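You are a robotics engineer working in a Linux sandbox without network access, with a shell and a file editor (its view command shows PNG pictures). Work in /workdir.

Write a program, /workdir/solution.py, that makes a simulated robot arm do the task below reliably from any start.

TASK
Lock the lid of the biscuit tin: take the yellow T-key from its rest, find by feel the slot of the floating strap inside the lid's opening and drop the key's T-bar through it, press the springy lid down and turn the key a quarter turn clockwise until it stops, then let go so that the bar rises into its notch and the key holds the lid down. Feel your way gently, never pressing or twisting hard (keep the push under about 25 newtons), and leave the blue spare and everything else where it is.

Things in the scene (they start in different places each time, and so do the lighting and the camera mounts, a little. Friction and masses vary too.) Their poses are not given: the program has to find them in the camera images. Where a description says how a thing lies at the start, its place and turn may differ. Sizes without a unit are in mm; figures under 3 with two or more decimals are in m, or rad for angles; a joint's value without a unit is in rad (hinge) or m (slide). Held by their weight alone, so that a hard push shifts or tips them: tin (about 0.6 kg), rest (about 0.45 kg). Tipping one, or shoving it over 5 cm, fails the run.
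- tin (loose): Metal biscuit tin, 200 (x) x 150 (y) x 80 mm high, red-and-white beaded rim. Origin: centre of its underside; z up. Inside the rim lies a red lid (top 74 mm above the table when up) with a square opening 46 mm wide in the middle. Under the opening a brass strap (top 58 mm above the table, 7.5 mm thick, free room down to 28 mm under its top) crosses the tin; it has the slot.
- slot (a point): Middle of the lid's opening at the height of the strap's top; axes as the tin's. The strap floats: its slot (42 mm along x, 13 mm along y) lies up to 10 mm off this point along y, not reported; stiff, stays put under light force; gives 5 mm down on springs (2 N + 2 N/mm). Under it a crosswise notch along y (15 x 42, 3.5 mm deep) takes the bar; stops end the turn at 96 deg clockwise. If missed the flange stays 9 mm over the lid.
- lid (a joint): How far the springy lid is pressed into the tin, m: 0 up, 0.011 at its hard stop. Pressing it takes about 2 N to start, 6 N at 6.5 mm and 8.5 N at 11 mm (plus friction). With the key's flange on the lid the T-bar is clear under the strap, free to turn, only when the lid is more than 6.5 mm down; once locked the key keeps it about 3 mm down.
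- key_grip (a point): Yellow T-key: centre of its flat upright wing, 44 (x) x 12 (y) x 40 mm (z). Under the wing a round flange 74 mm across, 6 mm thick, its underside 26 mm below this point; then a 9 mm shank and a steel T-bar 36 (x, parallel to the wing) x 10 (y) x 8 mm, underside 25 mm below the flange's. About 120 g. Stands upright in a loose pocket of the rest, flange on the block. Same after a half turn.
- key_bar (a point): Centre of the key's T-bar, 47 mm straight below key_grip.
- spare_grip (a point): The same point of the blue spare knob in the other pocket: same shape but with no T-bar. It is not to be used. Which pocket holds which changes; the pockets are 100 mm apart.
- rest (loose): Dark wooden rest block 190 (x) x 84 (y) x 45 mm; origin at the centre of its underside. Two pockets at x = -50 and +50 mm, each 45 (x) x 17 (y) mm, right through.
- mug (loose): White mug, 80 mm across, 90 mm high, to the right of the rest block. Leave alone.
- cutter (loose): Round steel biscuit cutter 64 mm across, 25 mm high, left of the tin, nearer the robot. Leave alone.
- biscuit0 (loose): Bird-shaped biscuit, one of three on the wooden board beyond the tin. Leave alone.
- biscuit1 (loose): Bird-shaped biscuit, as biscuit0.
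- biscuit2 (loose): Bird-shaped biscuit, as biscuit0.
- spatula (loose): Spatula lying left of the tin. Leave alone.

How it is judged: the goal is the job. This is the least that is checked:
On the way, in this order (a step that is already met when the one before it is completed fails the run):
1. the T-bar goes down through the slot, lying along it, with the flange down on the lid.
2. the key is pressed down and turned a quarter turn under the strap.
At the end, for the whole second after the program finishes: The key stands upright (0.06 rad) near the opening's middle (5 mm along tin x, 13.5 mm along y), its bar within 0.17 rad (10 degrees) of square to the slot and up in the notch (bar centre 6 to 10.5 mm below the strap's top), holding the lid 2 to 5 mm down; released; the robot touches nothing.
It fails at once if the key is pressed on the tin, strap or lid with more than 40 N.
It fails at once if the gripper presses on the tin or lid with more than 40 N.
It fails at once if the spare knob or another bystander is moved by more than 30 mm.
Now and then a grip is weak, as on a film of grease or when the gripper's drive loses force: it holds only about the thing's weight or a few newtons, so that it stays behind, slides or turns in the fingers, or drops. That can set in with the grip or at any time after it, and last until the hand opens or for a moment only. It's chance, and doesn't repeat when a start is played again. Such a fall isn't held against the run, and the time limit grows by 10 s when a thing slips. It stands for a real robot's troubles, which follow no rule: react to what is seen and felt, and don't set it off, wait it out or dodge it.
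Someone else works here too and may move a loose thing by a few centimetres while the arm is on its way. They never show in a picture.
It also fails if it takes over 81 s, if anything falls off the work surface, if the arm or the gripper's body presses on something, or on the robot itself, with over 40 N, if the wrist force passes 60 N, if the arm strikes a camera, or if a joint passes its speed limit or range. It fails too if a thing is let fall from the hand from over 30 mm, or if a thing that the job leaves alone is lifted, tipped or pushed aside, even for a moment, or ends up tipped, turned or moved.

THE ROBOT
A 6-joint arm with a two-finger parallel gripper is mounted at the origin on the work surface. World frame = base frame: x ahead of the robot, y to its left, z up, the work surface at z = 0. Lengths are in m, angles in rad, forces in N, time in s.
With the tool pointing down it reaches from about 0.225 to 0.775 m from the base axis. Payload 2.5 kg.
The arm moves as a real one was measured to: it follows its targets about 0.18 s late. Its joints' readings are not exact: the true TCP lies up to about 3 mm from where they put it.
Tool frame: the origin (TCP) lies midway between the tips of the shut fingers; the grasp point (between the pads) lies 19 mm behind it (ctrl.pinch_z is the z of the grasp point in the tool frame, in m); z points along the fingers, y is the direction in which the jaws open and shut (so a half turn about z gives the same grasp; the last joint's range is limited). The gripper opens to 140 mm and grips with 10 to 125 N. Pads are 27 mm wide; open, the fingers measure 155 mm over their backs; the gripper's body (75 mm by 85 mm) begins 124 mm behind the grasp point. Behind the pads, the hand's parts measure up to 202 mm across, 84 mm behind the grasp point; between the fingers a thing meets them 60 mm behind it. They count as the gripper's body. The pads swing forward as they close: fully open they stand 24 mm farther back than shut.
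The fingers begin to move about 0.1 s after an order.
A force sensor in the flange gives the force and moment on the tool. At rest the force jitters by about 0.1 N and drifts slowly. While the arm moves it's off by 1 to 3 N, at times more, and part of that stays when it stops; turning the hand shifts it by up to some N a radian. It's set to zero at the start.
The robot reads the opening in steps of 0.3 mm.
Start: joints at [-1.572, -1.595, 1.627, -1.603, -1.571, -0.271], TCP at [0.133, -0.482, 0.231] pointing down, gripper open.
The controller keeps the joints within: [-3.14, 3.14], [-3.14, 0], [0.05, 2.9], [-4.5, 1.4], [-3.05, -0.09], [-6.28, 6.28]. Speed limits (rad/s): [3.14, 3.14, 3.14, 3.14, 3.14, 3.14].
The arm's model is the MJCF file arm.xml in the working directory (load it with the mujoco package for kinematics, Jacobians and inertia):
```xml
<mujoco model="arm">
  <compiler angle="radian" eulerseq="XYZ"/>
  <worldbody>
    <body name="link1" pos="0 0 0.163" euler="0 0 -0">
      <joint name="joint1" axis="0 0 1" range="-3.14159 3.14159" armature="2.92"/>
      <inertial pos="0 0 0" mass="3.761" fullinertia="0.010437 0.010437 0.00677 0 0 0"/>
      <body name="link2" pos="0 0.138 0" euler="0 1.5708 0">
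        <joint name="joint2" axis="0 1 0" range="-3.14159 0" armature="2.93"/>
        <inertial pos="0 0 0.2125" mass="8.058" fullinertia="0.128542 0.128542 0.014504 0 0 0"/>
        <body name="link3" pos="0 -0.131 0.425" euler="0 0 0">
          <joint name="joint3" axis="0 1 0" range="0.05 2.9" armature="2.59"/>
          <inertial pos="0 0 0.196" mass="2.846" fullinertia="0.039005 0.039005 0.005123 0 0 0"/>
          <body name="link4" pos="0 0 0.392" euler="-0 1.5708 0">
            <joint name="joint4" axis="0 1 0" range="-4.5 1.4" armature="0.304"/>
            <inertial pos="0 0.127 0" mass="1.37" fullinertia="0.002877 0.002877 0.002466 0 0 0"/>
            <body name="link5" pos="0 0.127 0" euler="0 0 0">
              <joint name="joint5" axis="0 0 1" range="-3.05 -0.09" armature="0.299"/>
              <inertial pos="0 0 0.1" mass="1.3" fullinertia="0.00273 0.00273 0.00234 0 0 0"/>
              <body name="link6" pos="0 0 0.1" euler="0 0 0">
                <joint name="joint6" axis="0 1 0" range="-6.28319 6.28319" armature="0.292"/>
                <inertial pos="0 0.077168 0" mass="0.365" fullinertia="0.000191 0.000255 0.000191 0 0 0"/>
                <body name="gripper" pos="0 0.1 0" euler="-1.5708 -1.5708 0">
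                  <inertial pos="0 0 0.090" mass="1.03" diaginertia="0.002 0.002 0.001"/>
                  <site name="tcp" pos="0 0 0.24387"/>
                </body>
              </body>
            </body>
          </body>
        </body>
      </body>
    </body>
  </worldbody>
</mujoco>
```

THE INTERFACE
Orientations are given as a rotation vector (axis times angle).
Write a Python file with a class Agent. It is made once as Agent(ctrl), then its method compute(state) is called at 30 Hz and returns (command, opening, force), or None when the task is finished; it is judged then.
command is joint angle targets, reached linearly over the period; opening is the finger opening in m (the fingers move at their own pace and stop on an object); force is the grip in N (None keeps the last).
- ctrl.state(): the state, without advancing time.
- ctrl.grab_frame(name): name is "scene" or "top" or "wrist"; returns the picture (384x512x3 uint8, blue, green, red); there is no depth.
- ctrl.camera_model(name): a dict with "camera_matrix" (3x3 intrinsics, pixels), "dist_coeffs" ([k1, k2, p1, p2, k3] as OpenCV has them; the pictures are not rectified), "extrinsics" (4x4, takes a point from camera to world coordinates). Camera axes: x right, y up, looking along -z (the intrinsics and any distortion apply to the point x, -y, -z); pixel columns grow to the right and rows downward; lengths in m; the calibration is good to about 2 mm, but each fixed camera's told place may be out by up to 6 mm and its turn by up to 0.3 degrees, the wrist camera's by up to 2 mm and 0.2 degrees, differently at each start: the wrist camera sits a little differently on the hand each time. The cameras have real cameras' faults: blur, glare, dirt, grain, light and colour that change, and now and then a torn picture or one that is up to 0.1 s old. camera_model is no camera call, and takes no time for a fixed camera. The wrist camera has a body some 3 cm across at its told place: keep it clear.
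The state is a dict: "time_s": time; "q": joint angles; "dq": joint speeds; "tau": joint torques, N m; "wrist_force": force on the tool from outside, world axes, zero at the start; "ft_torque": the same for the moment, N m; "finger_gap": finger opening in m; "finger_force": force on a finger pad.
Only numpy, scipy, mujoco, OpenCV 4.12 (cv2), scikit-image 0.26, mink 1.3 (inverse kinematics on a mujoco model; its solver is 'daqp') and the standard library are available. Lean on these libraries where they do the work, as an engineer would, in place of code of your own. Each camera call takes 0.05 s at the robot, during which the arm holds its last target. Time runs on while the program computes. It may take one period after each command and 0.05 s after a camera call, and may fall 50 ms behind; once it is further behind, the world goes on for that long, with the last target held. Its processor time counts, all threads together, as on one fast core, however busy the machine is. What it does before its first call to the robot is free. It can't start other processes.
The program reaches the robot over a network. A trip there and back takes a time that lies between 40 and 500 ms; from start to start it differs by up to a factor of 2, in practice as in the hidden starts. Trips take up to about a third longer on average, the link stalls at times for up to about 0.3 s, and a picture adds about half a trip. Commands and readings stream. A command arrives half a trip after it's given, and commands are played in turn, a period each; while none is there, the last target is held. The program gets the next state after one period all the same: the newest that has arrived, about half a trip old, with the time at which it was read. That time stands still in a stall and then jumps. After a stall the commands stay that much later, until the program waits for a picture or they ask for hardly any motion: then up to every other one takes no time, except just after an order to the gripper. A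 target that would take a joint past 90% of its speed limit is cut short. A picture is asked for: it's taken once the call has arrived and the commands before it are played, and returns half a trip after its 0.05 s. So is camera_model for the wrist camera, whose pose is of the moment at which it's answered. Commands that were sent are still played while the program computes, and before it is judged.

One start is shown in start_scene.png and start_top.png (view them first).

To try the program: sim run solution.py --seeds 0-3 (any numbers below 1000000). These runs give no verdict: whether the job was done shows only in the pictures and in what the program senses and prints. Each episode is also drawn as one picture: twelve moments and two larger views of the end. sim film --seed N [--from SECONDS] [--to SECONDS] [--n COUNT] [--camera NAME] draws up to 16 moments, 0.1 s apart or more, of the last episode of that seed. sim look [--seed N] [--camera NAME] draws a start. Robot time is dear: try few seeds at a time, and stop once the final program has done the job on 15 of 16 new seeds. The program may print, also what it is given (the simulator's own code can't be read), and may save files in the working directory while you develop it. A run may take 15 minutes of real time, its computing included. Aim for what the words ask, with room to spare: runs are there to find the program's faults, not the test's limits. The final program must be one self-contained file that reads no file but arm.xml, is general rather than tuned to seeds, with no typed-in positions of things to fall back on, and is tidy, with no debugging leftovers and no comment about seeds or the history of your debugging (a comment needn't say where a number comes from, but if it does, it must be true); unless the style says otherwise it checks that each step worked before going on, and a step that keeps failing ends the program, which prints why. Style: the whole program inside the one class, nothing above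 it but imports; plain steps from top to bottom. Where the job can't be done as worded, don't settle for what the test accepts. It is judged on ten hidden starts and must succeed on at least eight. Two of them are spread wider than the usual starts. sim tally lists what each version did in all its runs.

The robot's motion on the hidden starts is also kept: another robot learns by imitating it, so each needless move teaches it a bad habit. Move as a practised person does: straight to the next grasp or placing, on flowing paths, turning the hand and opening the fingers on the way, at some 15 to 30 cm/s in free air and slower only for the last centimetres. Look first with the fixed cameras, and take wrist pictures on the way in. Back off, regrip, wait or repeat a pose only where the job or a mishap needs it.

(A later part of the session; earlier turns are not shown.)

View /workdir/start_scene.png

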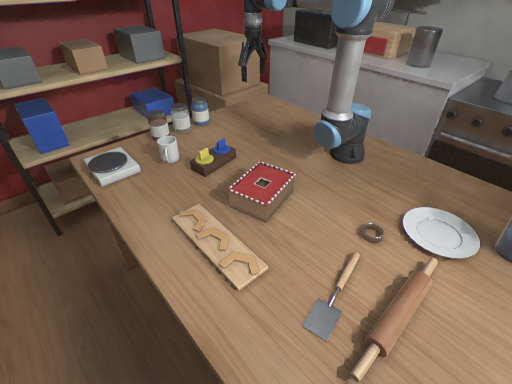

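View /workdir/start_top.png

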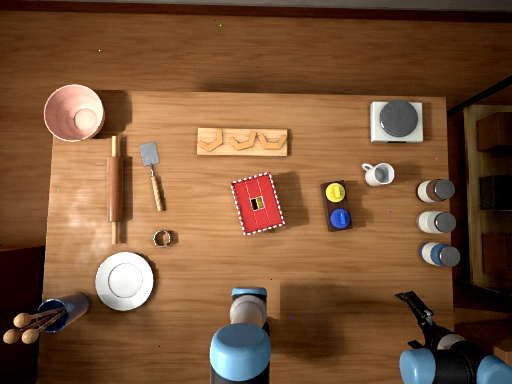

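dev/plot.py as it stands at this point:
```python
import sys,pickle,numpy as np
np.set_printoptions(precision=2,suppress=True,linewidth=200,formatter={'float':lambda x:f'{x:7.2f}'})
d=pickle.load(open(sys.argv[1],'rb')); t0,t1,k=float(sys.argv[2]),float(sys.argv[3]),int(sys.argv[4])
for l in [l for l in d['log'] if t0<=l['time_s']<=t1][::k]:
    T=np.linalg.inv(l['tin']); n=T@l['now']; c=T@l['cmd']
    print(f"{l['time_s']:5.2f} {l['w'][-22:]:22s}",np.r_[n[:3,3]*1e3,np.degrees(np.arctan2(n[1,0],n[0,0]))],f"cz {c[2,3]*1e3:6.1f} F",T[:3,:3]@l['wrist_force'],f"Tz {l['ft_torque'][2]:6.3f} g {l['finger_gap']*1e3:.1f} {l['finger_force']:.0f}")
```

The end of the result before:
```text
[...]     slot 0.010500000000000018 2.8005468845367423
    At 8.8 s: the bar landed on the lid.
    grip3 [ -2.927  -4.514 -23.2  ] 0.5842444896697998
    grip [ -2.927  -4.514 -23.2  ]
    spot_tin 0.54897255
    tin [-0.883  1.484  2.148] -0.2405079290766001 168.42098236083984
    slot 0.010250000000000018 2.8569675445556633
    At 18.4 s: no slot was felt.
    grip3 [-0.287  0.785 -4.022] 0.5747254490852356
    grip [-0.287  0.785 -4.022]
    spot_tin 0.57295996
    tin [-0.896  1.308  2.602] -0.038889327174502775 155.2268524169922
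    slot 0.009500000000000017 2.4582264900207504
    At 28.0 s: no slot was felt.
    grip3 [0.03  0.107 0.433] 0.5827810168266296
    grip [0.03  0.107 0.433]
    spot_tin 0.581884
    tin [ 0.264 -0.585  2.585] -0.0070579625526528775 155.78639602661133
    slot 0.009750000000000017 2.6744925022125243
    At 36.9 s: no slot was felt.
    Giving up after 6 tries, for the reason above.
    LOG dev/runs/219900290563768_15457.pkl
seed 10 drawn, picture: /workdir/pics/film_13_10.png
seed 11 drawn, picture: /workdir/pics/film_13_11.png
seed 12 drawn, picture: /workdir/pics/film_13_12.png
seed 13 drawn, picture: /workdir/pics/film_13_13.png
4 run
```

View /workdir/pics/film_13_10.png

View /workdir/pics/film_13_12.png

View /workdir/pics/film_13_13.png

```bash
cd /workdir; python3 dev/plot.py dev/runs/219916688073686_15455.pkl 11.6 14.2 3| cut -c1-140; echo; python3 dev/plot.py dev/runs/219916688073686_15455.pkl 47 60.5 5| cut -c1-140; echo;  python3 dev/plot.py dev/runs/219900290563768_15457.pkl 5 10 2| cut -c1-140; echo;  python3 dev/plot.py dev/runs/219900290563768_15457.pkl 28 37 6| cut -c1-140
```

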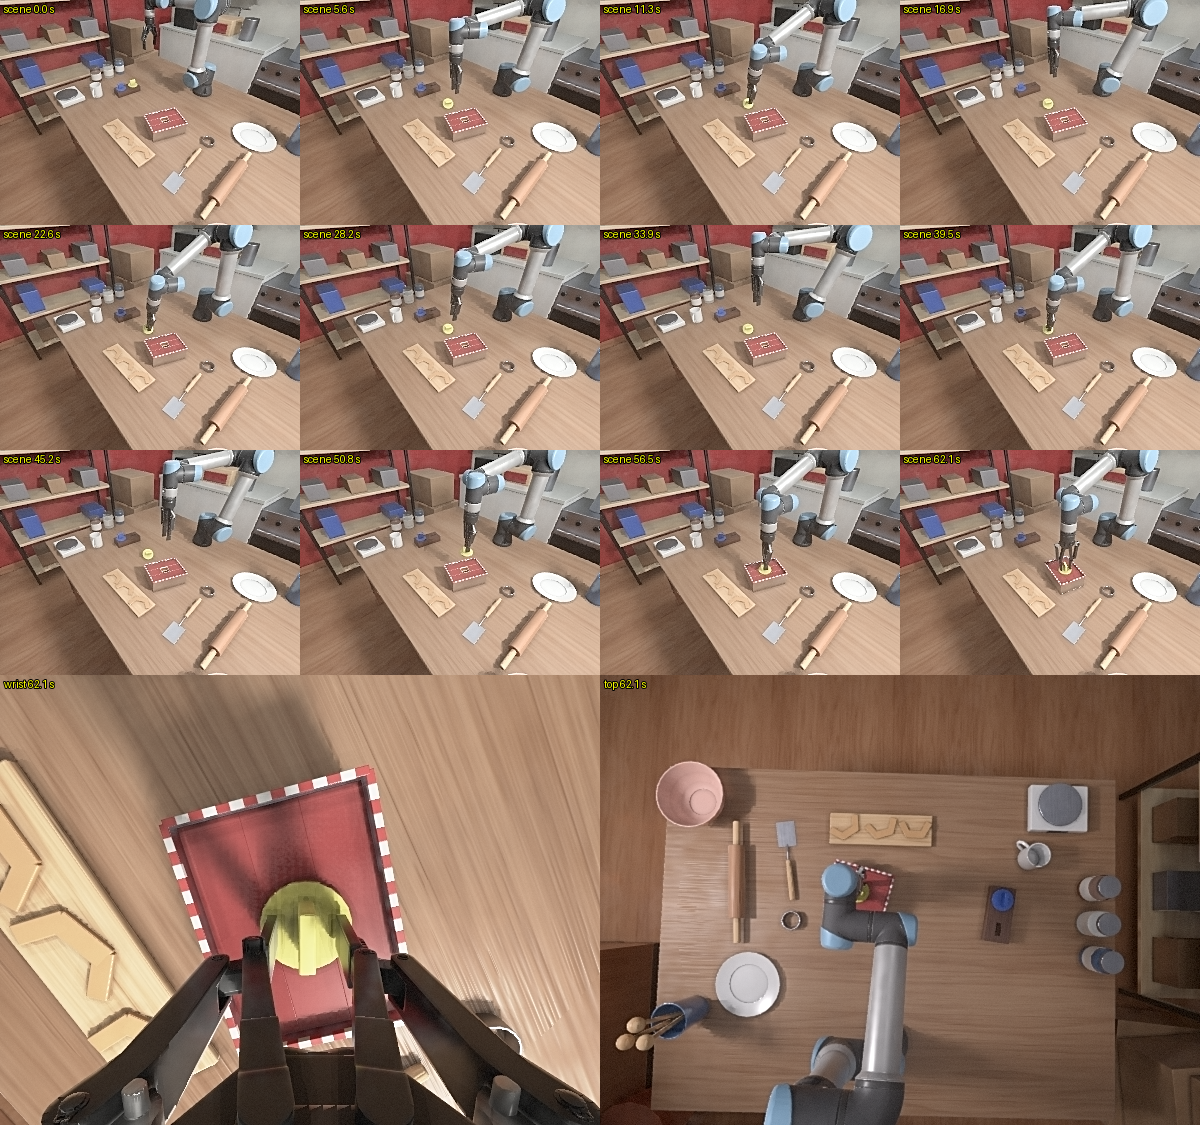

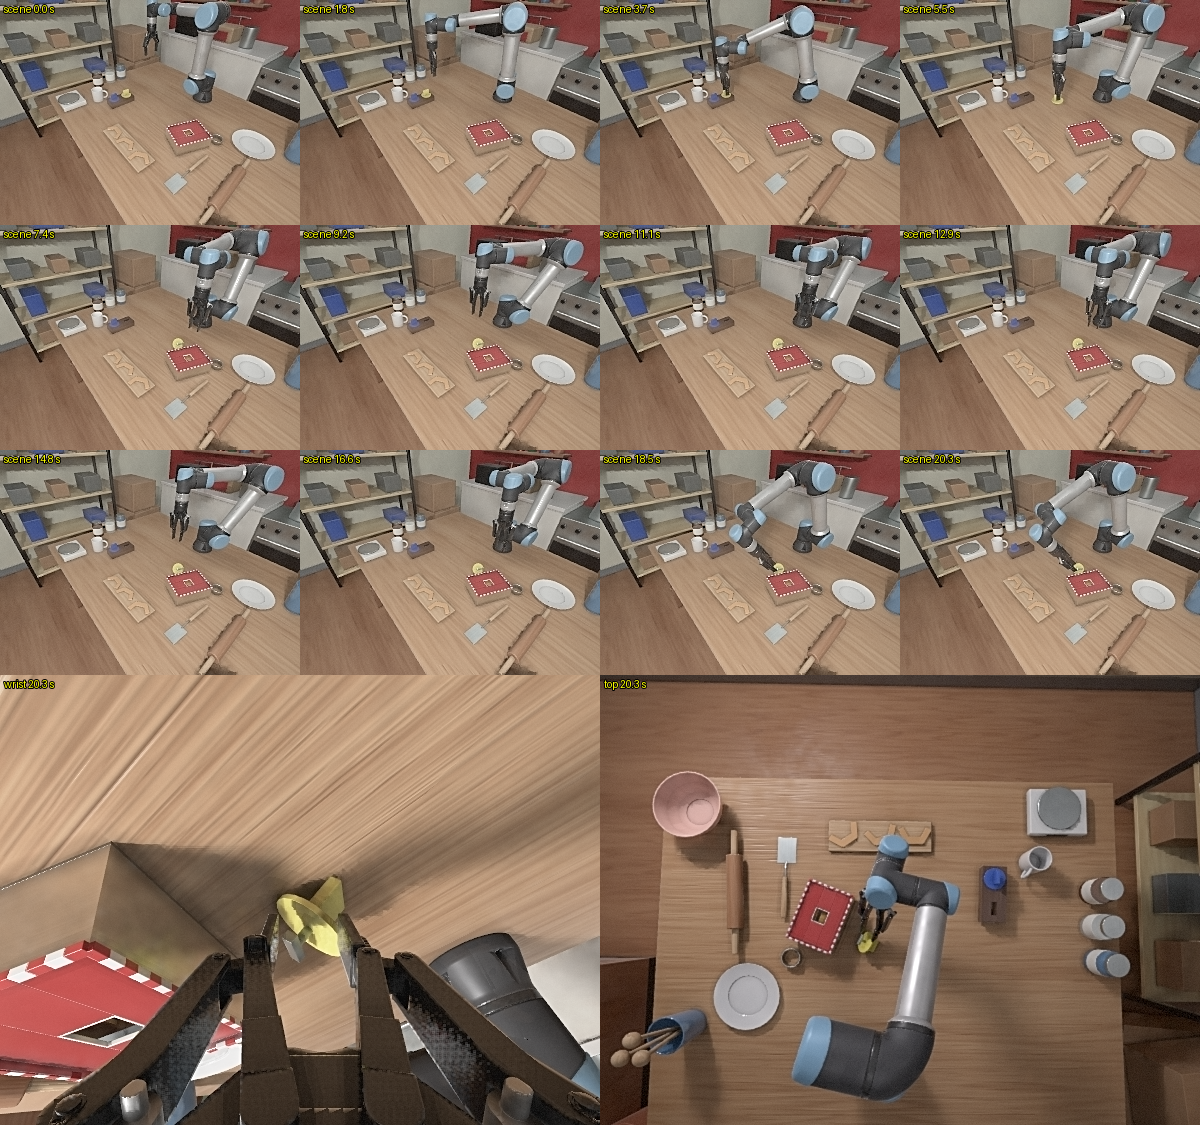

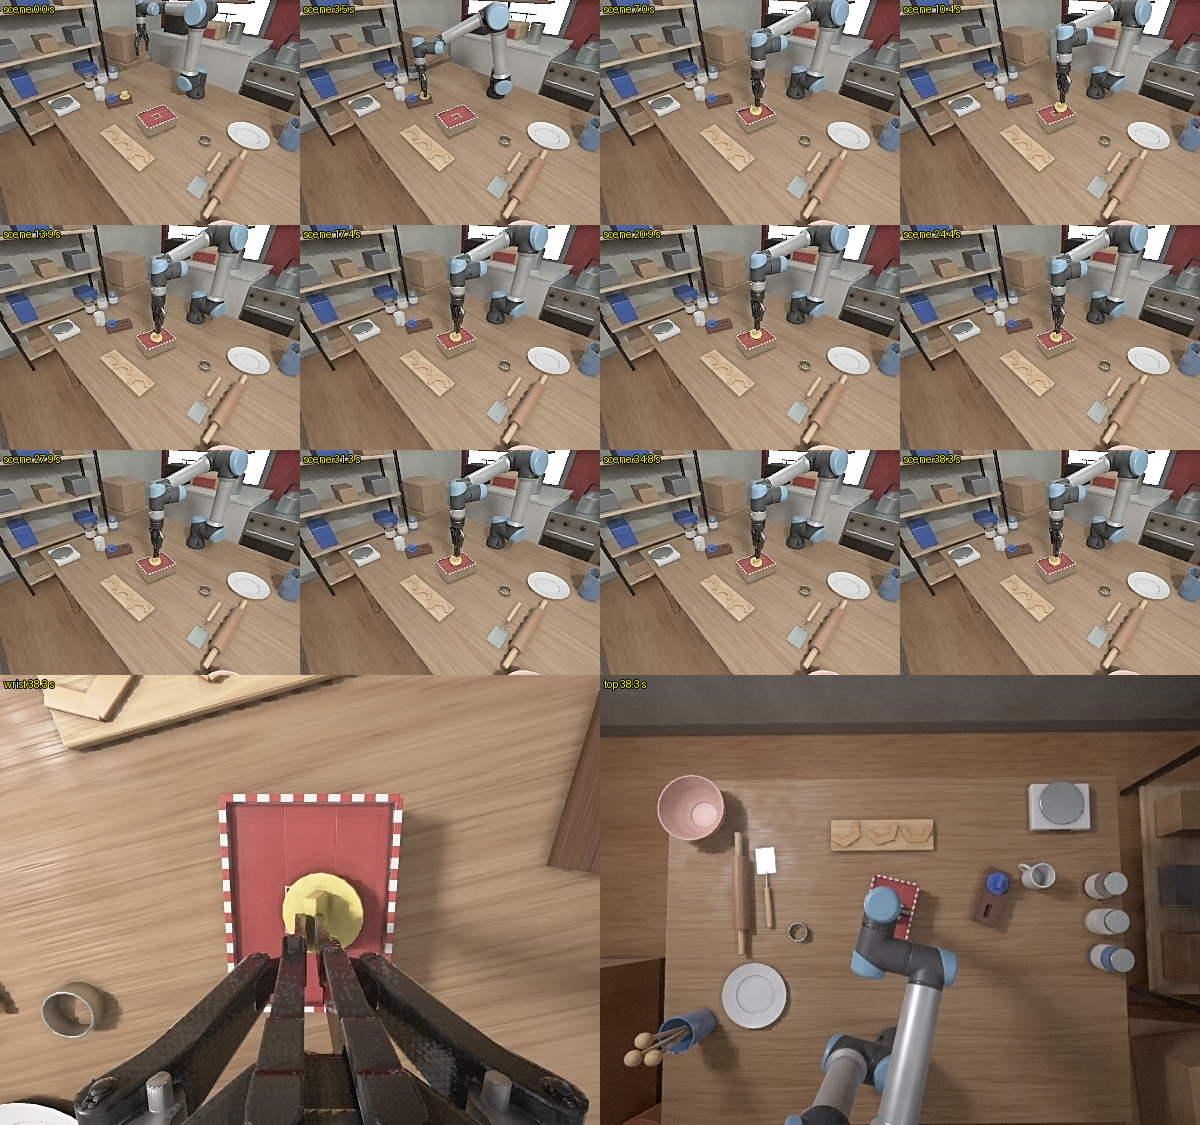

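```text
11.61 /take_leaning_key/move [  13.56 -231.39   36.11   -4.81] cz   29.0 F [   1.13   -1.22    1.03] Tz  0.055 g 45.1 0
11.71 /take_leaning_key/move [  13.62 -232.30   33.25   -4.81] cz   26.1 F [   0.41   -1.46    0.65] Tz  0.057 g 45.1 0
11.81 /take_leaning_key/move [  13.68 -233.20   30.38   -4.81] cz   23.2 F [   0.32   -1.47    0.58] Tz  0.047 g 45.1 0
11.91 /take_leaning_key/move [  13.74 -234.09   27.53   -4.81] cz   20.4 F [   0.20   -1.42    0.80] Tz  0.039 g 45.1 0
12.01 /take_leaning_key/move [  13.79 -234.97   24.66   -4.81] cz   17.5 F [   1.04   -0.78    0.47] Tz  0.043 g 45.1 0
12.11 /take_leaning_key/move [  13.83 -235.87   21.78   -4.81] cz   14.6 F [   0.81   -1.17    0.90] Tz  0.060 g 45.1 0
12.21 _key/close/settle/wait [  13.91 -236.76   18.93   -4.81] cz   12.7 F [   1.05   -2.12    0.83] Tz  0.044 g 45.1 0
12.31 leaning_key/close/wait [  13.96 -237.66   16.09   -4.81] cz   12.7 F [   0.57   -2.22    0.30] Tz  0.081 g 45.1 0
12.41 leaning_key/close/wait [  13.93 -238.29   14.01   -4.81] cz   12.7 F [   0.89   -1.82    1.19] Tz  0.068 g 45.1 0
12.50 leaning_key/close/wait [  13.95 -238.56   13.20   -4.81] cz   12.7 F [   0.59   -0.87    1.52] Tz  0.032 g 26.7 1
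12.61 leaning_key/close/wait [  14.46 -238.88   13.47   -4.81] cz   12.7 F [  -1.35   -0.18   10.32] Tz -0.210 g 22.1 10
12.71 leaning_key/close/wait [  14.50 -238.90   13.45   -4.81] cz   12.7 F [  -1.62   -0.34   11.39] Tz -0.222 g 22.1 10
12.81 leaning_key/close/wait [  14.52 -238.92   13.43   -4.81] cz   12.7 F [  -1.49   -0.32   11.16] Tz -0.192 g 22.1 10
12.91 leaning_key/close/wait [  14.54 -238.92   13.44   -4.81] cz   12.7 F [  -1.29   -0.33   11.18] Tz -0.220 g 22.1 10
12.96 leaning_key/close/wait [  14.55 -238.92   13.44   -4.81] cz   12.7 F [  -1.44   -0.08   11.23] Tz -0.215 g 22.1 10
13.11 leaning_key/close/wait [  14.53 -238.91   13.43   -4.80] cz   12.7 F [  -1.61   -0.32   11.19] Tz -0.202 g 22.1 10
13.21 leaning_key/close/wait [  14.54 -238.91   13.44   -4.80] cz   12.7 F [  -1.58   -0.27   11.21] Tz -0.206 g 22.1 10
13.31 leaning_key/close/wait [  14.55 -238.93   13.44   -4.81] cz   12.7 F [  -1.34   -0.18   11.36] Tz -0.197 g 22.1 10
13.41 leaning_key/close/wait [  14.55 -238.92   13.44   -4.81] cz   12.7 F [  -1.36   -0.31   11.45] Tz -0.233 g 22.1 10
13.51 leaning_key/close/wait [  14.54 -238.93   13.44   -4.81] cz   12.7 F [  -1.70   -0.34   11.32] Tz -0.214 g 22.1 10
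13.61 leaning_key/close/wait [  14.55 -238.92   13.44   -4.80] cz   12.7 F [  -1.67   -0.22   11.18] Tz -0.193 g 22.1 10
13.71 leaning_key/close/wait [  14.55 -238.93   13.44   -4.81] cz   12.7 F [  -1.35   -0.35   11.25] Tz -0.210 g 22.1 10
13.81 recover/wait           [  14.54 -238.93   13.43   -4.81] cz   12.7 F [  -1.65   -0.39   11.06] Tz -0.210 g 22.1 10
13.91 recover/wait           [  14.55 -238.92   13.45   -4.81] cz   12.7 F [  -1.29   -0.14   11.50] Tz -0.210 g 22.1 10
14.01 ke_key/search_key/move [  13.91 -235.95   21.67   -4.81] cz   22.3 F [   0.27   -1.53    0.59] Tz  0.042 g 40.2 0
14.11 ke_key/search_key/move [  13.85 -235.94   21.54   -4.81] cz   29.3 F [   0.68   -1.21    0.83] Tz  0.052 g 45.1 0

47.00 /take_leaning_key/move [  15.97 -224.86   35.58   -5.92] cz   28.4 F [   0.68   -1.75    0.51] Tz  0.066 g 45.1 0
47.17 /take_leaning_key/move [  16.14 -226.36   30.83   -5.91] cz   23.7 F [   0.61   -1.02    0.66] Tz  0.056 g 45.1 0
47.33 /take_leaning_key/move [  16.31 -227.87   26.07   -5.92] cz   18.9 F [   0.24   -2.05    0.61] Tz  0.056 g 45.1 0
47.50 /take_leaning_key/move [  16.46 -229.37   21.29   -5.92] cz   14.1 F [   1.03   -1.68    1.65] Tz  0.042 g 45.1 0
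47.67 _key/close/settle/wait [  16.63 -230.87   16.53   -5.92] cz   11.3 F [  -0.38   -1.32    1.81] Tz  0.059 g 45.1 0
47.83 leaning_key/close/wait [  16.70 -232.11   12.56   -5.92] cz   11.3 F [   0.33   -1.62    0.77] Tz  0.048 g 45.1 0
48.00 leaning_key/close/wait [  17.27 -232.70   12.07   -5.91] cz   11.3 F [  -1.65   -1.08   10.49] Tz -0.175 g 22.7 10
48.17 leaning_key/close/wait [  17.71 -232.88   12.39   -5.91] cz   11.3 F [  -2.65   -1.01   18.58] Tz -0.297 g 18.1 10
48.33 leaning_key/close/wait [  17.76 -232.89   12.48   -5.91] cz   11.3 F [  -2.18   -0.35   17.23] Tz -0.274 g 18.1 10
48.50 leaning_key/close/wait [  17.75 -232.89   12.49   -5.91] cz   11.3 F [  -2.75   -0.52   17.25] Tz -0.285 g 18.1 10
48.67 leaning_key/close/wait [  17.76 -232.91   12.49   -5.91] cz   11.3 F [  -2.72   -0.34   17.19] Tz -0.285 g 18.1 10
48.83 leaning_key/close/wait [  17.77 -232.90   12.49   -5.91] cz   11.3 F [  -2.38   -0.70   17.19] Tz -0.279 g 18.1 10
49.00 leaning_key/close/wait [  17.76 -232.90   12.49   -5.91] cz   11.3 F [  -2.43   -0.47   17.33] Tz -0.266 g 18.1 10
49.17 leaning_key/close/wait [  17.76 -232.90   12.50   -5.91] cz   11.3 F [  -2.44   -0.52   17.31] Tz -0.278 g 18.1 10
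49.33 /take_leaning_key/move [  17.68 -232.91   12.56   -5.91] cz   18.6 F [  -1.52   -1.24   14.83] Tz -0.208 g 17.8 10
49.50 carry_to_tin/move      [  16.90 -232.57   15.70   -5.92] cz   25.6 F [   0.85   -1.09   -1.67] Tz  0.061 g 11.7 12
49.67 carry_to_tin/move      [  16.68 -232.47   22.28   -5.92] cz   45.1 F [   0.84   -1.71   -1.15] Tz  0.072 g 10.4 56
49.83 carry_to_tin/move      [  16.57 -232.50   35.61   -5.92] cz   84.0 F [   1.61   -2.33   -1.95] Tz  0.035 g 10.4 56
50.00 carry_to_tin/move      [  16.94 -232.47   65.24   -5.92] cz  129.6 F [  -0.12   -2.23   -2.88] Tz  0.048 g 10.4 56
50.17 carry_to_tin/move      [  16.24 -227.44  107.53   -5.80] cz  135.5 F [   2.18   -3.33    0.22] Tz  0.070 g 10.4 56
50.33 carry_to_tin/move      [   5.82 -195.43  129.55   -4.94] cz  134.6 F [   0.71   -3.31    0.70] Tz  0.081 g 10.4 56
50.50 carry_to_tin/move      [  -8.87 -151.27  133.70   -3.71] cz  132.6 F [   0.19   -1.83    1.53] Tz  0.050 g 10.4 56
50.67 carry_to_tin/move      [ -24.10 -104.88  132.95   -2.36] cz  130.8 F [   0.24   -1.54   -1.60] Tz  0.087 g 10.4 56
50.83 carry_to_tin/move      [ -37.83  -63.60  131.34   -1.10] cz  130.0 F [   1.35   -1.74   -0.32] Tz  0.057 g 10.4 56
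51.00 rry_to_tin/settle/wait [ -46.62  -37.94  130.27   -0.30] cz  130.0 F [   0.66   -1.94   -1.34] Tz  0.047 g 10.4 56
51.17 rry_to_tin/settle/wait [ -49.47  -29.85  129.95   -0.05] cz  130.0 F [   0.74   -1.76   -1.51] Tz  0.060 g 10.4 56
51.53 insert/move            [ -46.42  -24.74  141.37   -0.33] cz  139.7 F [   1.00   -1.82   -1.12] Tz  0.050 g 10.4 56
51.70 insert/move            [ -42.97  -22.86  140.51   -0.30] cz  133.3 F [  -0.10   -1.56   -0.71] Tz  0.053 g 10.4 56
51.87 insert/move            [ -28.61  -15.28  136.36   -0.20] cz  120.5 F [  -0.28   -1.83   -0.67] Tz  0.059 g 10.4 56
52.03 insert/feel_down/creep [ -10.21   -5.57  127.00   -0.07] cz  108.2 F [   0.88   -1.30   -1.47] Tz  0.033 g 10.4 56
52.20 insert/feel_down/creep [  -2.14   -1.17  113.25   -0.02] cz  104.0 F [   0.99   -1.10   -1.07] Tz  0.055 g 10.4 56
52.37 insert/feel_down/creep [  -0.46   -0.24  106.46   -0.00] cz   99.8 F [   0.87   -1.28   -0.69] Tz  0.071 g 10.4 56
52.53 insert/feel_down/creep [  -0.15   -0.05  101.88   -0.00] cz   95.7 F [   0.89   -2.04   -1.83] Tz  0.049 g 10.4 56
52.70 insert/feel_down/creep [  -0.10   -0.03   97.63   -0.00] cz   93.0 F [   0.55   -0.91   -0.90] Tz  0.059 g 10.4 56
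52.87 insert/feel_down/creep [  -0.12   -0.04   94.19    0.00] cz   91.4 F [   0.83   -1.65   -0.95] Tz  0.028 g 10.4 56
53.03 insert/feel_down/creep [  -0.10   -0.04   92.14   -0.00] cz   89.7 F [   0.88   -1.68   -1.01] Tz  0.058 g 10.4 56
53.20 insert/feel_down/creep [  -0.10   -0.03   90.41   -0.00] cz   88.0 F [   0.71   -0.90   -1.08] Tz  0.039 g 10.4 56
53.37 insert/feel_down/creep [  -0.10   -0.03   88.75   -0.00] cz   86.4 F [   0.98   -1.73   -0.89] Tz  0.073 g 10.4 56
53.53 insert/feel_down/creep [  -0.10   -0.03   87.09    0.00] cz   84.7 F [   0.52   -1.16   -0.76] Tz  0.040 g 10.4 56
53.70 insert/feel_down/creep [  -0.10   -0.04   85.43   -0.00] cz   83.1 F [   0.36   -1.32   -2.11] Tz  0.060 g 10.4 56
53.87 insert/feel_down/creep [   0.02    0.01   83.94    0.00] cz   81.4 F [   0.15   -1.48    1.76] Tz  0.052 g 10.4 56
54.03 insert/feel_down/creep [   0.17    0.06   82.52    0.00] cz   79.8 F [  -0.45   -1.72    4.92] Tz  0.048 g 10.4 56
54.20 rt/feel_for_slot/creep [   0.20    0.00   81.46    0.00] cz   83.2 F [  -0.46   -1.17    5.99] Tz  0.039 g 10.4 57
54.36 rt/feel_for_slot/creep [   0.29   -0.56   82.98    0.01] cz   83.2 F [   0.36   -0.18    3.24] Tz  0.039 g 10.4 56
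54.53 rt/feel_for_slot/creep [   0.21   -1.90   83.34    0.00] cz   83.2 F [   1.32   -0.54   -0.38] Tz  0.036 g 10.4 56
54.70 insert/feel_down/creep [  -0.08   -3.34   83.07   -0.00] cz   81.9 F [   0.78   -1.14   -1.22] Tz  0.046 g 10.4 56
54.87 insert/feel_down/creep [  -0.08   -3.47   82.35   -0.00] cz   80.2 F [   0.44   -0.91   -1.34] Tz  0.057 g 10.4 56
55.03 insert/feel_down/creep [  -0.07   -3.41   80.88    0.00] cz   78.5 F [   0.84   -1.33   -0.65] Tz  0.073 g 10.4 56
55.20 insert/feel_down/creep [  -0.07   -3.41   79.24   -0.00] cz   76.9 F [   0.79   -2.11   -0.74] Tz  0.061 g 10.4 56
55.37 insert/feel_down/creep [  -0.06   -3.41   77.60   -0.00] cz   75.2 F [   1.05   -1.45   -0.51] Tz  0.044 g 10.4 56
55.53 insert/feel_down/creep [   0.04   -3.37   76.10   -0.00] cz   73.5 F [   0.36   -1.74    1.74] Tz  0.059 g 10.4 56
55.70 insert/feel_down/creep [   0.10   -3.35   74.53    0.00] cz   71.9 F [  -0.50   -1.46    2.71] Tz  0.029 g 10.4 56
55.87 insert/feel_down/creep [   0.15   -3.33   72.94    0.00] cz   70.2 F [  -0.40   -1.71    3.94] Tz  0.051 g 10.4 56
56.03 press/wait             [   0.20   -3.31   71.35    0.00] cz   68.9 F [  -0.21   -1.85    4.64] Tz  0.057 g 10.4 56
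56.20 turn/move              [   0.21   -3.30   69.88    0.00] cz   68.9 F [  -0.13   -1.41    5.39] Tz  0.048 g 10.4 56
56.37 turn/move              [   0.36   -3.12   69.49   -1.36] cz   68.9 F [   0.78    0.20    4.95] Tz  0.111 g 10.4 57
56.53 turn/move              [   0.38   -3.44   69.34   -9.11] cz   68.9 F [  -0.05   -3.26    4.05] Tz  0.132 g 10.4 56
56.70 turn/move              [   0.26   -3.35   69.18  -20.54] cz   68.9 F [   0.22   -1.87    3.38] Tz  0.228 g 10.4 56
56.87 turn/move              [   0.27   -3.35   69.17  -32.78] cz   68.9 F [   0.40   -0.16    2.74] Tz  0.168 g 10.4 56
57.03 turn/move              [   0.26   -3.36   69.17  -45.17] cz   68.9 F [   0.63   -0.17    1.98] Tz  0.137 g 10.4 56
57.20 turn/move              [   0.25   -3.37   69.16  -57.58] cz   68.9 F [  -0.54   -0.61    2.61] Tz  0.146 g 10.4 56
57.37 turn/move              [   0.23   -3.37   69.15  -69.99] cz   68.9 F [   0.68    0.39    3.12] Tz  0.130 g 10.4 56
57.53 turn/creep             [   0.22   -3.38   69.14  -80.95] cz   68.9 F [   0.60    1.05    4.06] Tz  0.100 g 10.4 56
57.69 turn/creep             [   0.22   -3.37   69.15  -85.40] cz   68.9 F [  -0.00    0.52    3.28] Tz  0.108 g 10.4 56
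57.87 turn/creep             [   0.21   -3.36   69.16  -87.33] cz   68.9 F [  -0.32    0.77    3.25] Tz  0.117 g 10.4 56
58.03 turn/creep             [   0.20   -3.36   69.15  -88.58] cz   68.9 F [   0.20    0.36    3.75] Tz  0.115 g 10.4 56
58.20 turn/creep             [   0.22   -3.37   69.15  -89.74] cz   68.9 F [   0.12    0.78    3.06] Tz  0.119 g 10.4 56
58.37 turn/creep             [   0.21   -3.35   69.16  -90.64] cz   68.9 F [   0.20    0.94    3.49] Tz  0.105 g 10.4 56
58.53 turn/creep             [   0.20   -3.37   69.15  -91.65] cz   68.9 F [  -0.46    0.29    3.07] Tz  0.121 g 10.4 56
58.70 turn/creep             [   0.22   -3.36   69.15  -92.76] cz   68.9 F [  -0.48    0.84    3.51] Tz  0.113 g 10.4 56
58.85 turn/creep             [   0.22   -3.36   69.17  -93.78] cz   68.9 F [  -0.11    0.66    2.71] Tz  0.129 g 10.4 56
59.03 turn/creep             [   0.21   -3.36   69.14  -95.02] cz   68.9 F [   0.02    0.59    3.45] Tz  0.098 g 10.4 56
59.20 turn/creep             [   0.21   -3.36   69.15  -96.00] cz   68.9 F [   0.10    0.20    2.60] Tz  0.133 g 10.4 56
59.37 turn/creep             [   0.21   -3.36   69.16  -97.09] cz   68.9 F [  -0.45    0.87    3.24] Tz  0.121 g 10.4 56
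59.53 turn/creep             [   0.21   -3.36   69.16  -98.21] cz   68.9 F [   0.48    0.97    3.26] Tz  0.095 g 10.4 56
59.70 seat/settle/wait       [   0.20   -3.35   69.15  -99.35] cz   69.1 F [   0.48    0.76    3.38] Tz  0.099 g 10.4 56
59.87 seat/settle/wait       [   0.19   -3.35   69.17  -99.88] cz   69.1 F [  -0.14    0.57    2.61] Tz -0.006 g 10.4 56
60.03 recover/wait           [   0.25   -3.50   69.25  -97.86] cz   69.1 F [  -0.23    0.81    2.06] Tz -0.029 g 10.4 56

 5.01 carry_to_tin/move      [   5.59 -176.47  134.37   -1.03] cz  132.4 F [   1.01   -2.72   -0.92] Tz  0.070 g 10.4 51
 5.08 carry_to_tin/move      [  -1.28 -157.71  133.90   -0.90] cz  131.8 F [   2.23   -2.88   -0.63] Tz  0.049 g 10.4 51
 5.14 carry_to_tin/move      [  -8.16 -138.96  133.36   -0.77] cz  131.3 F [   2.75   -1.41   -0.65] Tz  0.067 g 10.4 51
 5.21 carry_to_tin/move      [ -15.03 -120.20  132.83   -0.64] cz  130.8 F [   1.73   -0.47   -0.84] Tz  0.053 g 10.4 51
 5.28 carry_to_tin/move      [ -21.89 -101.57  132.25   -0.51] cz  130.5 F [   1.12    0.23   -0.77] Tz  0.057 g 10.4 51
 5.34 carry_to_tin/move      [ -28.44  -83.87  131.73   -0.38] cz  130.2 F [   1.98   -1.47    0.64] Tz  0.009 g 14.4 0
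 5.41 carry_to_tin/move      [ -34.34  -68.04  131.30   -0.26] cz  130.0 F [   0.65   -1.47   -0.73] Tz  0.050 g 20.0 0
 5.47 rry_to_tin/settle/wait [ -39.40  -54.66  130.95   -0.16] cz  130.0 F [   0.22    0.49   -0.36] Tz  0.068 g 20.0 0
 5.54 rry_to_tin/settle/wait [ -43.51  -44.15  130.57   -0.09] cz  130.0 F [   0.93   -0.77    1.95] Tz  0.067 g 8.9 38
 5.61 rry_to_tin/settle/wait [ -46.38  -36.74  130.40   -0.03] cz  130.0 F [   0.76   -0.44    1.73] Tz  0.054 g 8.0 51
 5.67 rry_to_tin/settle/wait [ -48.09  -32.47  130.28    0.00] cz  130.0 F [   1.44   -1.77    0.88] Tz  0.059 g 8.0 51
 5.74 rry_to_tin/settle/wait [ -49.01  -30.21  130.18    0.01] cz  130.0 F [   1.98   -1.94    1.03] Tz  0.058 g 8.0 51
 5.81 rry_to_tin/settle/wait [ -49.45  -29.11  130.16    0.01] cz  130.0 F [   1.53   -1.42    1.61] Tz  0.053 g 8.0 51
 6.08 insert/move            [ -35.19    3.35  130.11   -1.94] cz  129.5 F [   1.62   -1.84    1.33] Tz  0.035 g 8.0 51
 6.15 insert/move            [ -35.20    3.38  130.10   -1.94] cz  128.2 F [   1.40   -1.67    1.62] Tz  0.039 g 8.0 51
 6.22 insert/move            [ -34.81    3.35  130.01   -1.91] cz  125.9 F [   0.55   -1.73    2.60] Tz  0.028 g 8.0 51
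 6.28 insert/move            [ -33.06    3.24  129.58   -1.81] cz  122.5 F [   0.44   -0.81    2.51] Tz  0.050 g 8.0 51
 6.35 insert/move            [ -29.14    2.91  128.73   -1.59] cz  116.5 F [   0.02   -1.51    2.51] Tz  0.042 g 8.0 51
 6.42 insert/move            [ -23.01    2.33  127.09   -1.26] cz  108.0 F [   0.26   -1.05    4.96] Tz  0.014 g 8.0 51
 6.48 insert/move            [ -15.59    1.61  124.23   -0.86] cz  102.5 F [   0.97   -1.26    6.14] Tz  0.026 g 8.0 51
 6.55 recover                [  -8.79    0.92  119.45   -0.51] cz  119.5 F [   1.73   -1.01    8.74] Tz  0.028 g 8.0 52
 6.62 carry_to_tin/move      [  -2.57    1.25  115.28   -0.27] cz  121.8 F [   2.29    8.30   48.59] Tz -0.072 g 8.0 61
 6.68 carry_to_tin/move      [  -0.64    1.23  113.34   -0.20] cz  127.2 F [   5.58    5.76   35.43] Tz  0.337 g 7.7 58
 6.75 carry_to_tin/move      [  -3.83    0.77  115.37   -0.30] cz  115.0 F [   2.62   -2.56    6.29] Tz  0.107 g 7.7 50
 6.78 carry_to_tin/move      [  -5.30    0.62  116.91   -0.35] cz  118.9 F [   3.68   -2.32    5.31] Tz  0.093 g 7.7 51
 6.78 carry_to_tin/move      [  -5.30    0.62  116.91   -0.35] cz  125.9 F [   3.68   -2.32    5.31] Tz  0.093 g 7.7 51
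 6.95 carry_to_tin/move      [  -3.81    0.97  117.72   -0.31] cz  135.7 F [   0.10   -0.85    6.47] Tz  0.018 g 7.7 48
 7.02 carry_to_tin/move      [  -2.89    1.04  116.64   -0.27] cz  136.9 F [   1.17   -1.29    7.31] Tz  0.034 g 7.4 48
 7.08 carry_to_tin/move      [  -2.50    1.06  116.71   -0.25] cz  134.7 F [   1.01   -1.79    5.99] Tz  0.016 g 7.4 50
 7.15 carry_to_tin/move      [  -2.25    1.00  119.01   -0.24] cz  132.6 F [   1.02   -1.39    4.40] Tz  0.051 g 7.4 50
 7.22 carry_to_tin/move      [  -2.33    1.16  123.83   -0.24] cz  131.1 F [   2.07   -1.88    1.86] Tz  0.046 g 7.4 49
 7.28 carry_to_tin/move      [  -4.08    2.27  128.83   -0.24] cz  130.1 F [   3.09   -2.61   -0.16] Tz  0.052 g 7.4 49
 7.35 rry_to_tin/settle/wait [ -11.26    6.38  132.49   -0.21] cz  130.0 F [   2.85   -3.37    0.26] Tz  0.042 g 7.4 49
 7.42 rry_to_tin/settle/wait [ -20.30   11.57  133.35   -0.16] cz  130.0 F [   1.50   -2.29    0.18] Tz  0.070 g 7.4 49
 7.48 rry_to_tin/settle/wait [ -29.63   16.84  132.87   -0.10] cz  130.0 F [   1.38   -1.37    0.56] Tz  0.035 g 7.4 49
 7.55 rry_to_tin/settle/wait [ -37.64   21.31  131.93   -0.05] cz  130.0 F [   1.26   -1.28    0.07] Tz  0.038 g 7.4 49
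 7.62 rry_to_tin/settle/wait [ -43.34   24.45  131.10   -0.02] cz  130.0 F [   0.70   -2.00   -0.68] Tz  0.059 g 7.4 50
 7.68 rry_to_tin/settle/wait [ -46.64   26.23  130.57    0.00] cz  130.0 F [   0.90   -0.84   -0.81] Tz  0.028 g 7.4 50
 7.75 rry_to_tin/settle/wait [ -48.35   27.13  130.29    0.00] cz  130.0 F [   1.95   -1.62   -0.36] Tz  0.056 g 7.4 50
 7.82 insert/move            [ -50.84   22.65  120.73    0.04] cz  120.8 F [   1.99   -1.04   -0.72] Tz  0.036 g 7.4 50
 8.09 insert/move            [ -51.03   22.75  120.70    0.04] cz  121.4 F [   1.79   -1.63   -0.35] Tz  0.050 g 7.4 49
 8.16 insert/move            [ -50.93   22.67  120.71    0.04] cz  122.4 F [   1.33   -1.59   -0.39] Tz  0.030 g 7.4 49
 8.22 insert/move            [ -50.07   22.32  120.87    0.04] cz  123.5 F [   0.99   -1.33   -0.74] Tz  0.055 g 7.4 49
 8.29 insert/move            [ -47.52   21.20  121.25    0.04] cz  124.4 F [   0.64   -0.61   -1.25] Tz  0.031 g 7.4 49
 8.36 insert/move            [ -42.77   19.15  121.99    0.05] cz  124.7 F [  -0.09   -0.35   -1.62] Tz  0.038 g 7.4 50
 8.43 insert/move            [ -36.09   16.21  122.92    0.04] cz  122.8 F [   0.66   -0.13   -0.73] Tz  0.044 g 7.4 50
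 8.49 insert/move            [ -28.21   12.75  123.72    0.03] cz  115.5 F [   0.44   -1.51   -1.27] Tz  0.047 g 7.4 50
 8.56 insert/move            [ -19.72    9.01  123.94    0.02] cz  109.7 F [   1.52   -0.11   -1.08] Tz  0.029 g 7.4 50
 8.62 insert/feel_down/creep [ -11.64    5.44  122.21    0.00] cz  108.2 F [   2.65   -1.82    0.55] Tz  0.058 g 7.4 49
 8.69 insert/feel_down/creep [  -6.14    2.90  118.19   -0.01] cz  106.5 F [   1.66   -1.38    2.34] Tz  0.015 g 7.4 50
 8.76 recover                [  -3.09    1.47  114.16   -0.01] cz  114.2 F [   0.85   -1.61    4.47] Tz  0.042 g 7.4 50
 8.82 carry_to_tin/move      [  -1.44    0.73  111.14   -0.01] cz  116.5 F [   0.78   -0.77    5.33] Tz  0.024 g 7.4 50
 8.89 carry_to_tin/move      [  -1.34    0.55  109.64   -0.01] cz  121.9 F [   1.35   -2.53   -2.11] Tz  0.054 g 7.4 51
 8.96 carry_to_tin/move      [  -1.92    0.85  111.40   -0.01] cz  130.5 F [   2.01   -1.98   -1.83] Tz  0.062 g 7.4 50
 9.03 carry_to_tin/move      [  -2.40    1.12  114.67   -0.01] cz  137.4 F [   2.82   -0.65   -2.06] Tz  0.036 g 7.4 50
 9.09 carry_to_tin/move      [  -2.77    1.29  119.48   -0.01] cz  135.8 F [   2.14   -1.89   -2.18] Tz  0.073 g 7.4 50
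 9.16 carry_to_tin/move      [  -3.88    1.90  125.87   -0.02] cz  133.5 F [   3.22   -2.81   -0.93] Tz  0.043 g 7.4 51
 9.22 carry_to_tin/move      [  -8.31    4.55  130.90   -0.04] cz  131.7 F [   3.31   -2.00    0.09] Tz  0.016 g 7.4 51
 9.29 carry_to_tin/move      [ -16.44    9.22  132.96   -0.03] cz  130.5 F [   1.24   -2.53   -0.64] Tz  0.068 g 7.4 52
 9.36 carry_to_tin/move      [ -25.82   14.58  133.08   -0.02] cz  130.0 F [   1.12   -1.98   -0.97] Tz  0.023 g 7.4 53
 9.43 rry_to_tin/settle/wait [ -34.46   19.49  132.34   -0.00] cz  130.0 F [   0.55   -0.70   -0.31] Tz  0.039 g 7.4 53
 9.49 rry_to_tin/settle/wait [ -41.26   23.25  131.42    0.01] cz  130.0 F [   0.47   -1.07   -1.04] Tz  0.050 g 7.4 53
 9.56 rry_to_tin/settle/wait [ -45.50   25.58  130.78    0.02] cz  130.0 F [   1.19   -1.29   -0.83] Tz  0.062 g 7.4 53
 9.62 rry_to_tin/settle/wait [ -47.72   26.83  130.47    0.02] cz  130.0 F [   1.59   -1.13   -0.41] Tz  0.048 g 7.4 53
 9.69 rry_to_tin/settle/wait [ -48.93   27.42  130.19    0.01] cz  130.0 F [   1.82   -1.79   -0.33] Tz  0.047 g 7.4 53
 9.95 insert/move            [ -52.15   23.27  106.74    0.24] cz  107.6 F [   2.19   -1.29   -0.60] Tz  0.028 g 7.4 53

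28.02 carry_to_tin/move      [   0.16   -9.88   78.09    0.00] cz   78.7 F [   1.48   -0.39    2.36] Tz  0.042 g 7.4 54
28.22 carry_to_tin/move      [   0.04  -11.38   78.46    0.00] cz   99.7 F [   1.67   -0.80    0.88] Tz  0.025 g 7.4 54
28.42 carry_to_tin/move      [  -0.28  -11.74   90.62    0.00] cz  135.5 F [   2.03   -1.13   -2.26] Tz  0.063 g 7.4 54
28.62 carry_to_tin/move      [  -6.98  -14.51  122.65    0.00] cz  130.7 F [   3.07   -0.92    0.02] Tz  0.057 g 7.4 54
28.82 rry_to_tin/settle/wait [ -35.54  -23.56  131.04    0.00] cz  130.0 F [   0.72   -1.48   -1.96] Tz  0.033 g 7.4 54
29.02 rry_to_tin/settle/wait [ -47.95  -27.37  130.31   -0.00] cz  130.0 F [   2.16   -1.44   -1.01] Tz  0.042 g 7.4 54
29.42 insert/move            [ -50.27  -27.40  130.36    0.01] cz  130.2 F [   1.58   -1.44   -1.48] Tz  0.034 g 7.4 54
29.62 insert/move            [ -44.72  -24.41  130.27   -0.00] cz  128.2 F [   0.83   -2.43   -0.74] Tz  0.042 g 7.4 54
29.82 insert/move            [ -24.14  -13.37  128.74    0.00] cz  113.7 F [   0.66   -1.70   -0.37] Tz  0.042 g 7.4 54
30.02 insert/feel_down/creep [  -4.81   -2.78  117.84    0.01] cz  105.7 F [   1.99   -0.32    0.08] Tz  0.048 g 7.4 54
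30.22 insert/feel_down/creep [  -0.71   -0.34  107.62    0.00] cz  100.7 F [   1.37   -1.83   -0.48] Tz  0.039 g 7.4 54
30.42 insert/feel_down/creep [  -0.15   -0.04  101.92   -0.00] cz   95.7 F [   2.03   -1.37   -0.71] Tz  0.045 g 7.4 54
30.62 insert/feel_down/creep [  -0.07    0.01   96.85   -0.00] cz   92.7 F [   1.94   -1.73   -0.55] Tz  0.054 g 7.4 54
30.82 insert/feel_down/creep [  -0.09    0.01   93.32   -0.00] cz   90.7 F [   1.85   -1.60   -0.98] Tz  0.049 g 7.4 54
31.02 insert/feel_down/creep [  -0.08   -0.00   91.12    0.00] cz   88.7 F [   1.55   -1.62   -0.34] Tz  0.049 g 7.4 54
31.22 insert/feel_down/creep [  -0.07    0.00   89.10   -0.00] cz   86.7 F [   1.79   -1.68   -0.49] Tz  0.040 g 7.4 54
31.42 insert/feel_down/creep [  -0.06   -0.00   87.13   -0.00] cz   84.7 F [   1.75   -1.64   -0.79] Tz  0.035 g 7.4 54
31.62 insert/feel_down/creep [  -0.08    0.00   85.12   -0.00] cz   82.7 F [   1.64   -1.95   -0.86] Tz  0.049 g 7.4 54
31.82 insert/feel_down/creep [  -0.08    0.00   83.12   -0.00] cz   80.7 F [   1.61   -1.38   -0.80] Tz  0.021 g 7.4 54
32.02 insert/feel_down/creep [  -0.09    0.01   81.14    0.00] cz   78.7 F [   1.74   -1.51   -0.38] Tz  0.034 g 7.4 54
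32.22 insert/feel_down/creep [   0.04   -0.05   79.27   -0.00] cz   76.7 F [   1.29   -2.50    1.77] Tz  0.048 g 7.4 55
32.42 rt/feel_for_slot/creep [   0.21    0.01   77.53    0.00] cz   78.5 F [   0.78   -1.41    6.44] Tz  0.084 g 7.4 55
32.62 rt/feel_for_slot/creep [   0.24    0.23   77.52   -0.00] cz   78.5 F [   1.18   -1.86    5.34] Tz  0.058 g 7.4 56
32.82 rt/feel_for_slot/creep [   0.20    1.43   78.54   -0.00] cz   78.5 F [   2.09   -1.97    1.60] Tz  0.051 g 7.4 55
33.02 rt/feel_for_slot/creep [   0.14    2.99   78.67   -0.00] cz   78.5 F [   1.75   -2.02    2.12] Tz  0.048 g 7.4 55
33.22 rt/feel_for_slot/creep [   0.14    4.60   78.68   -0.00] cz   78.5 F [   1.99   -2.17    1.44] Tz  0.059 g 7.4 55
33.42 rt/feel_for_slot/creep [   0.14    6.20   78.68   -0.00] cz   78.5 F [   1.55   -2.89    1.35] Tz  0.060 g 7.4 55
33.62 rt/feel_for_slot/creep [   0.13    7.79   78.68   -0.00] cz   78.5 F [   1.68   -2.29    1.62] Tz  0.047 g 7.4 55
33.82 rt/feel_for_slot/creep [   0.13    9.41   78.67   -0.00] cz   78.5 F [   1.38   -2.28    2.27] Tz  0.059 g 7.4 55
34.01 rt/feel_for_slot/creep [   0.13   10.94   78.68   -0.00] cz   78.5 F [   1.75   -2.45    1.75] Tz  0.051 g 7.4 55
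34.22 rt/feel_for_slot/creep [   0.15   11.04   78.68   -0.00] cz   78.5 F [   1.33   -1.82    1.19] Tz  0.048 g 7.4 54
34.42 rt/feel_for_slot/creep [   0.11    9.82   78.68    0.00] cz   78.5 F [   1.04   -1.22    1.13] Tz  0.048 g 7.4 54
34.62 rt/feel_for_slot/creep [   0.14    8.23   78.69    0.00] cz   78.5 F [   1.41   -0.73    1.43] Tz  0.056 g 7.4 54
34.82 rt/feel_for_slot/creep [   0.11    6.65   78.67    0.00] cz   78.5 F [   1.47   -0.30    1.43] Tz  0.031 g 7.4 54
35.02 rt/feel_for_slot/creep [   0.12    5.05   78.68    0.00] cz   78.5 F [   1.78   -0.15    1.63] Tz  0.016 g 7.4 54
35.22 rt/feel_for_slot/creep [   0.13    3.44   78.68    0.00] cz   78.5 F [   1.48   -0.79    1.26] Tz  0.040 g 7.4 54
35.42 rt/feel_for_slot/creep [   0.13    1.85   78.69    0.00] cz   78.5 F [   1.88   -0.60    1.53] Tz  0.044 g 7.4 54
35.62 rt/feel_for_slot/creep [   0.13    0.24   78.68    0.00] cz   78.5 F [   1.28   -0.35    1.83] Tz  0.020 g 7.4 54
35.82 rt/feel_for_slot/creep [   0.14   -1.36   78.68    0.00] cz   78.5 F [   1.67   -0.46    1.81] Tz  0.020 g 7.4 54
36.02 rt/feel_for_slot/creep [   0.13   -2.95   78.69    0.00] cz   78.5 F [   2.16   -0.87    1.21] Tz  0.043 g 7.4 54
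36.22 rt/feel_for_slot/creep [   0.13   -4.55   78.69    0.00] cz   78.5 F [   1.86   -0.95    1.39] Tz  0.018 g 7.4 54
36.42 rt/feel_for_slot/creep [   0.13   -6.14   78.69    0.00] cz   78.5 F [   1.87   -0.29    1.23] Tz  0.040 g 7.4 54
36.62 rt/feel_for_slot/creep [   0.13   -7.76   78.68    0.00] cz   78.5 F [   1.65   -0.61    1.51] Tz  0.025 g 7.4 54
36.82 rt/feel_for_slot/creep [   0.12   -9.36   78.68    0.00] cz   78.5 F [   1.86   -0.38    1.47] Tz  0.021 g 7.4 54
```

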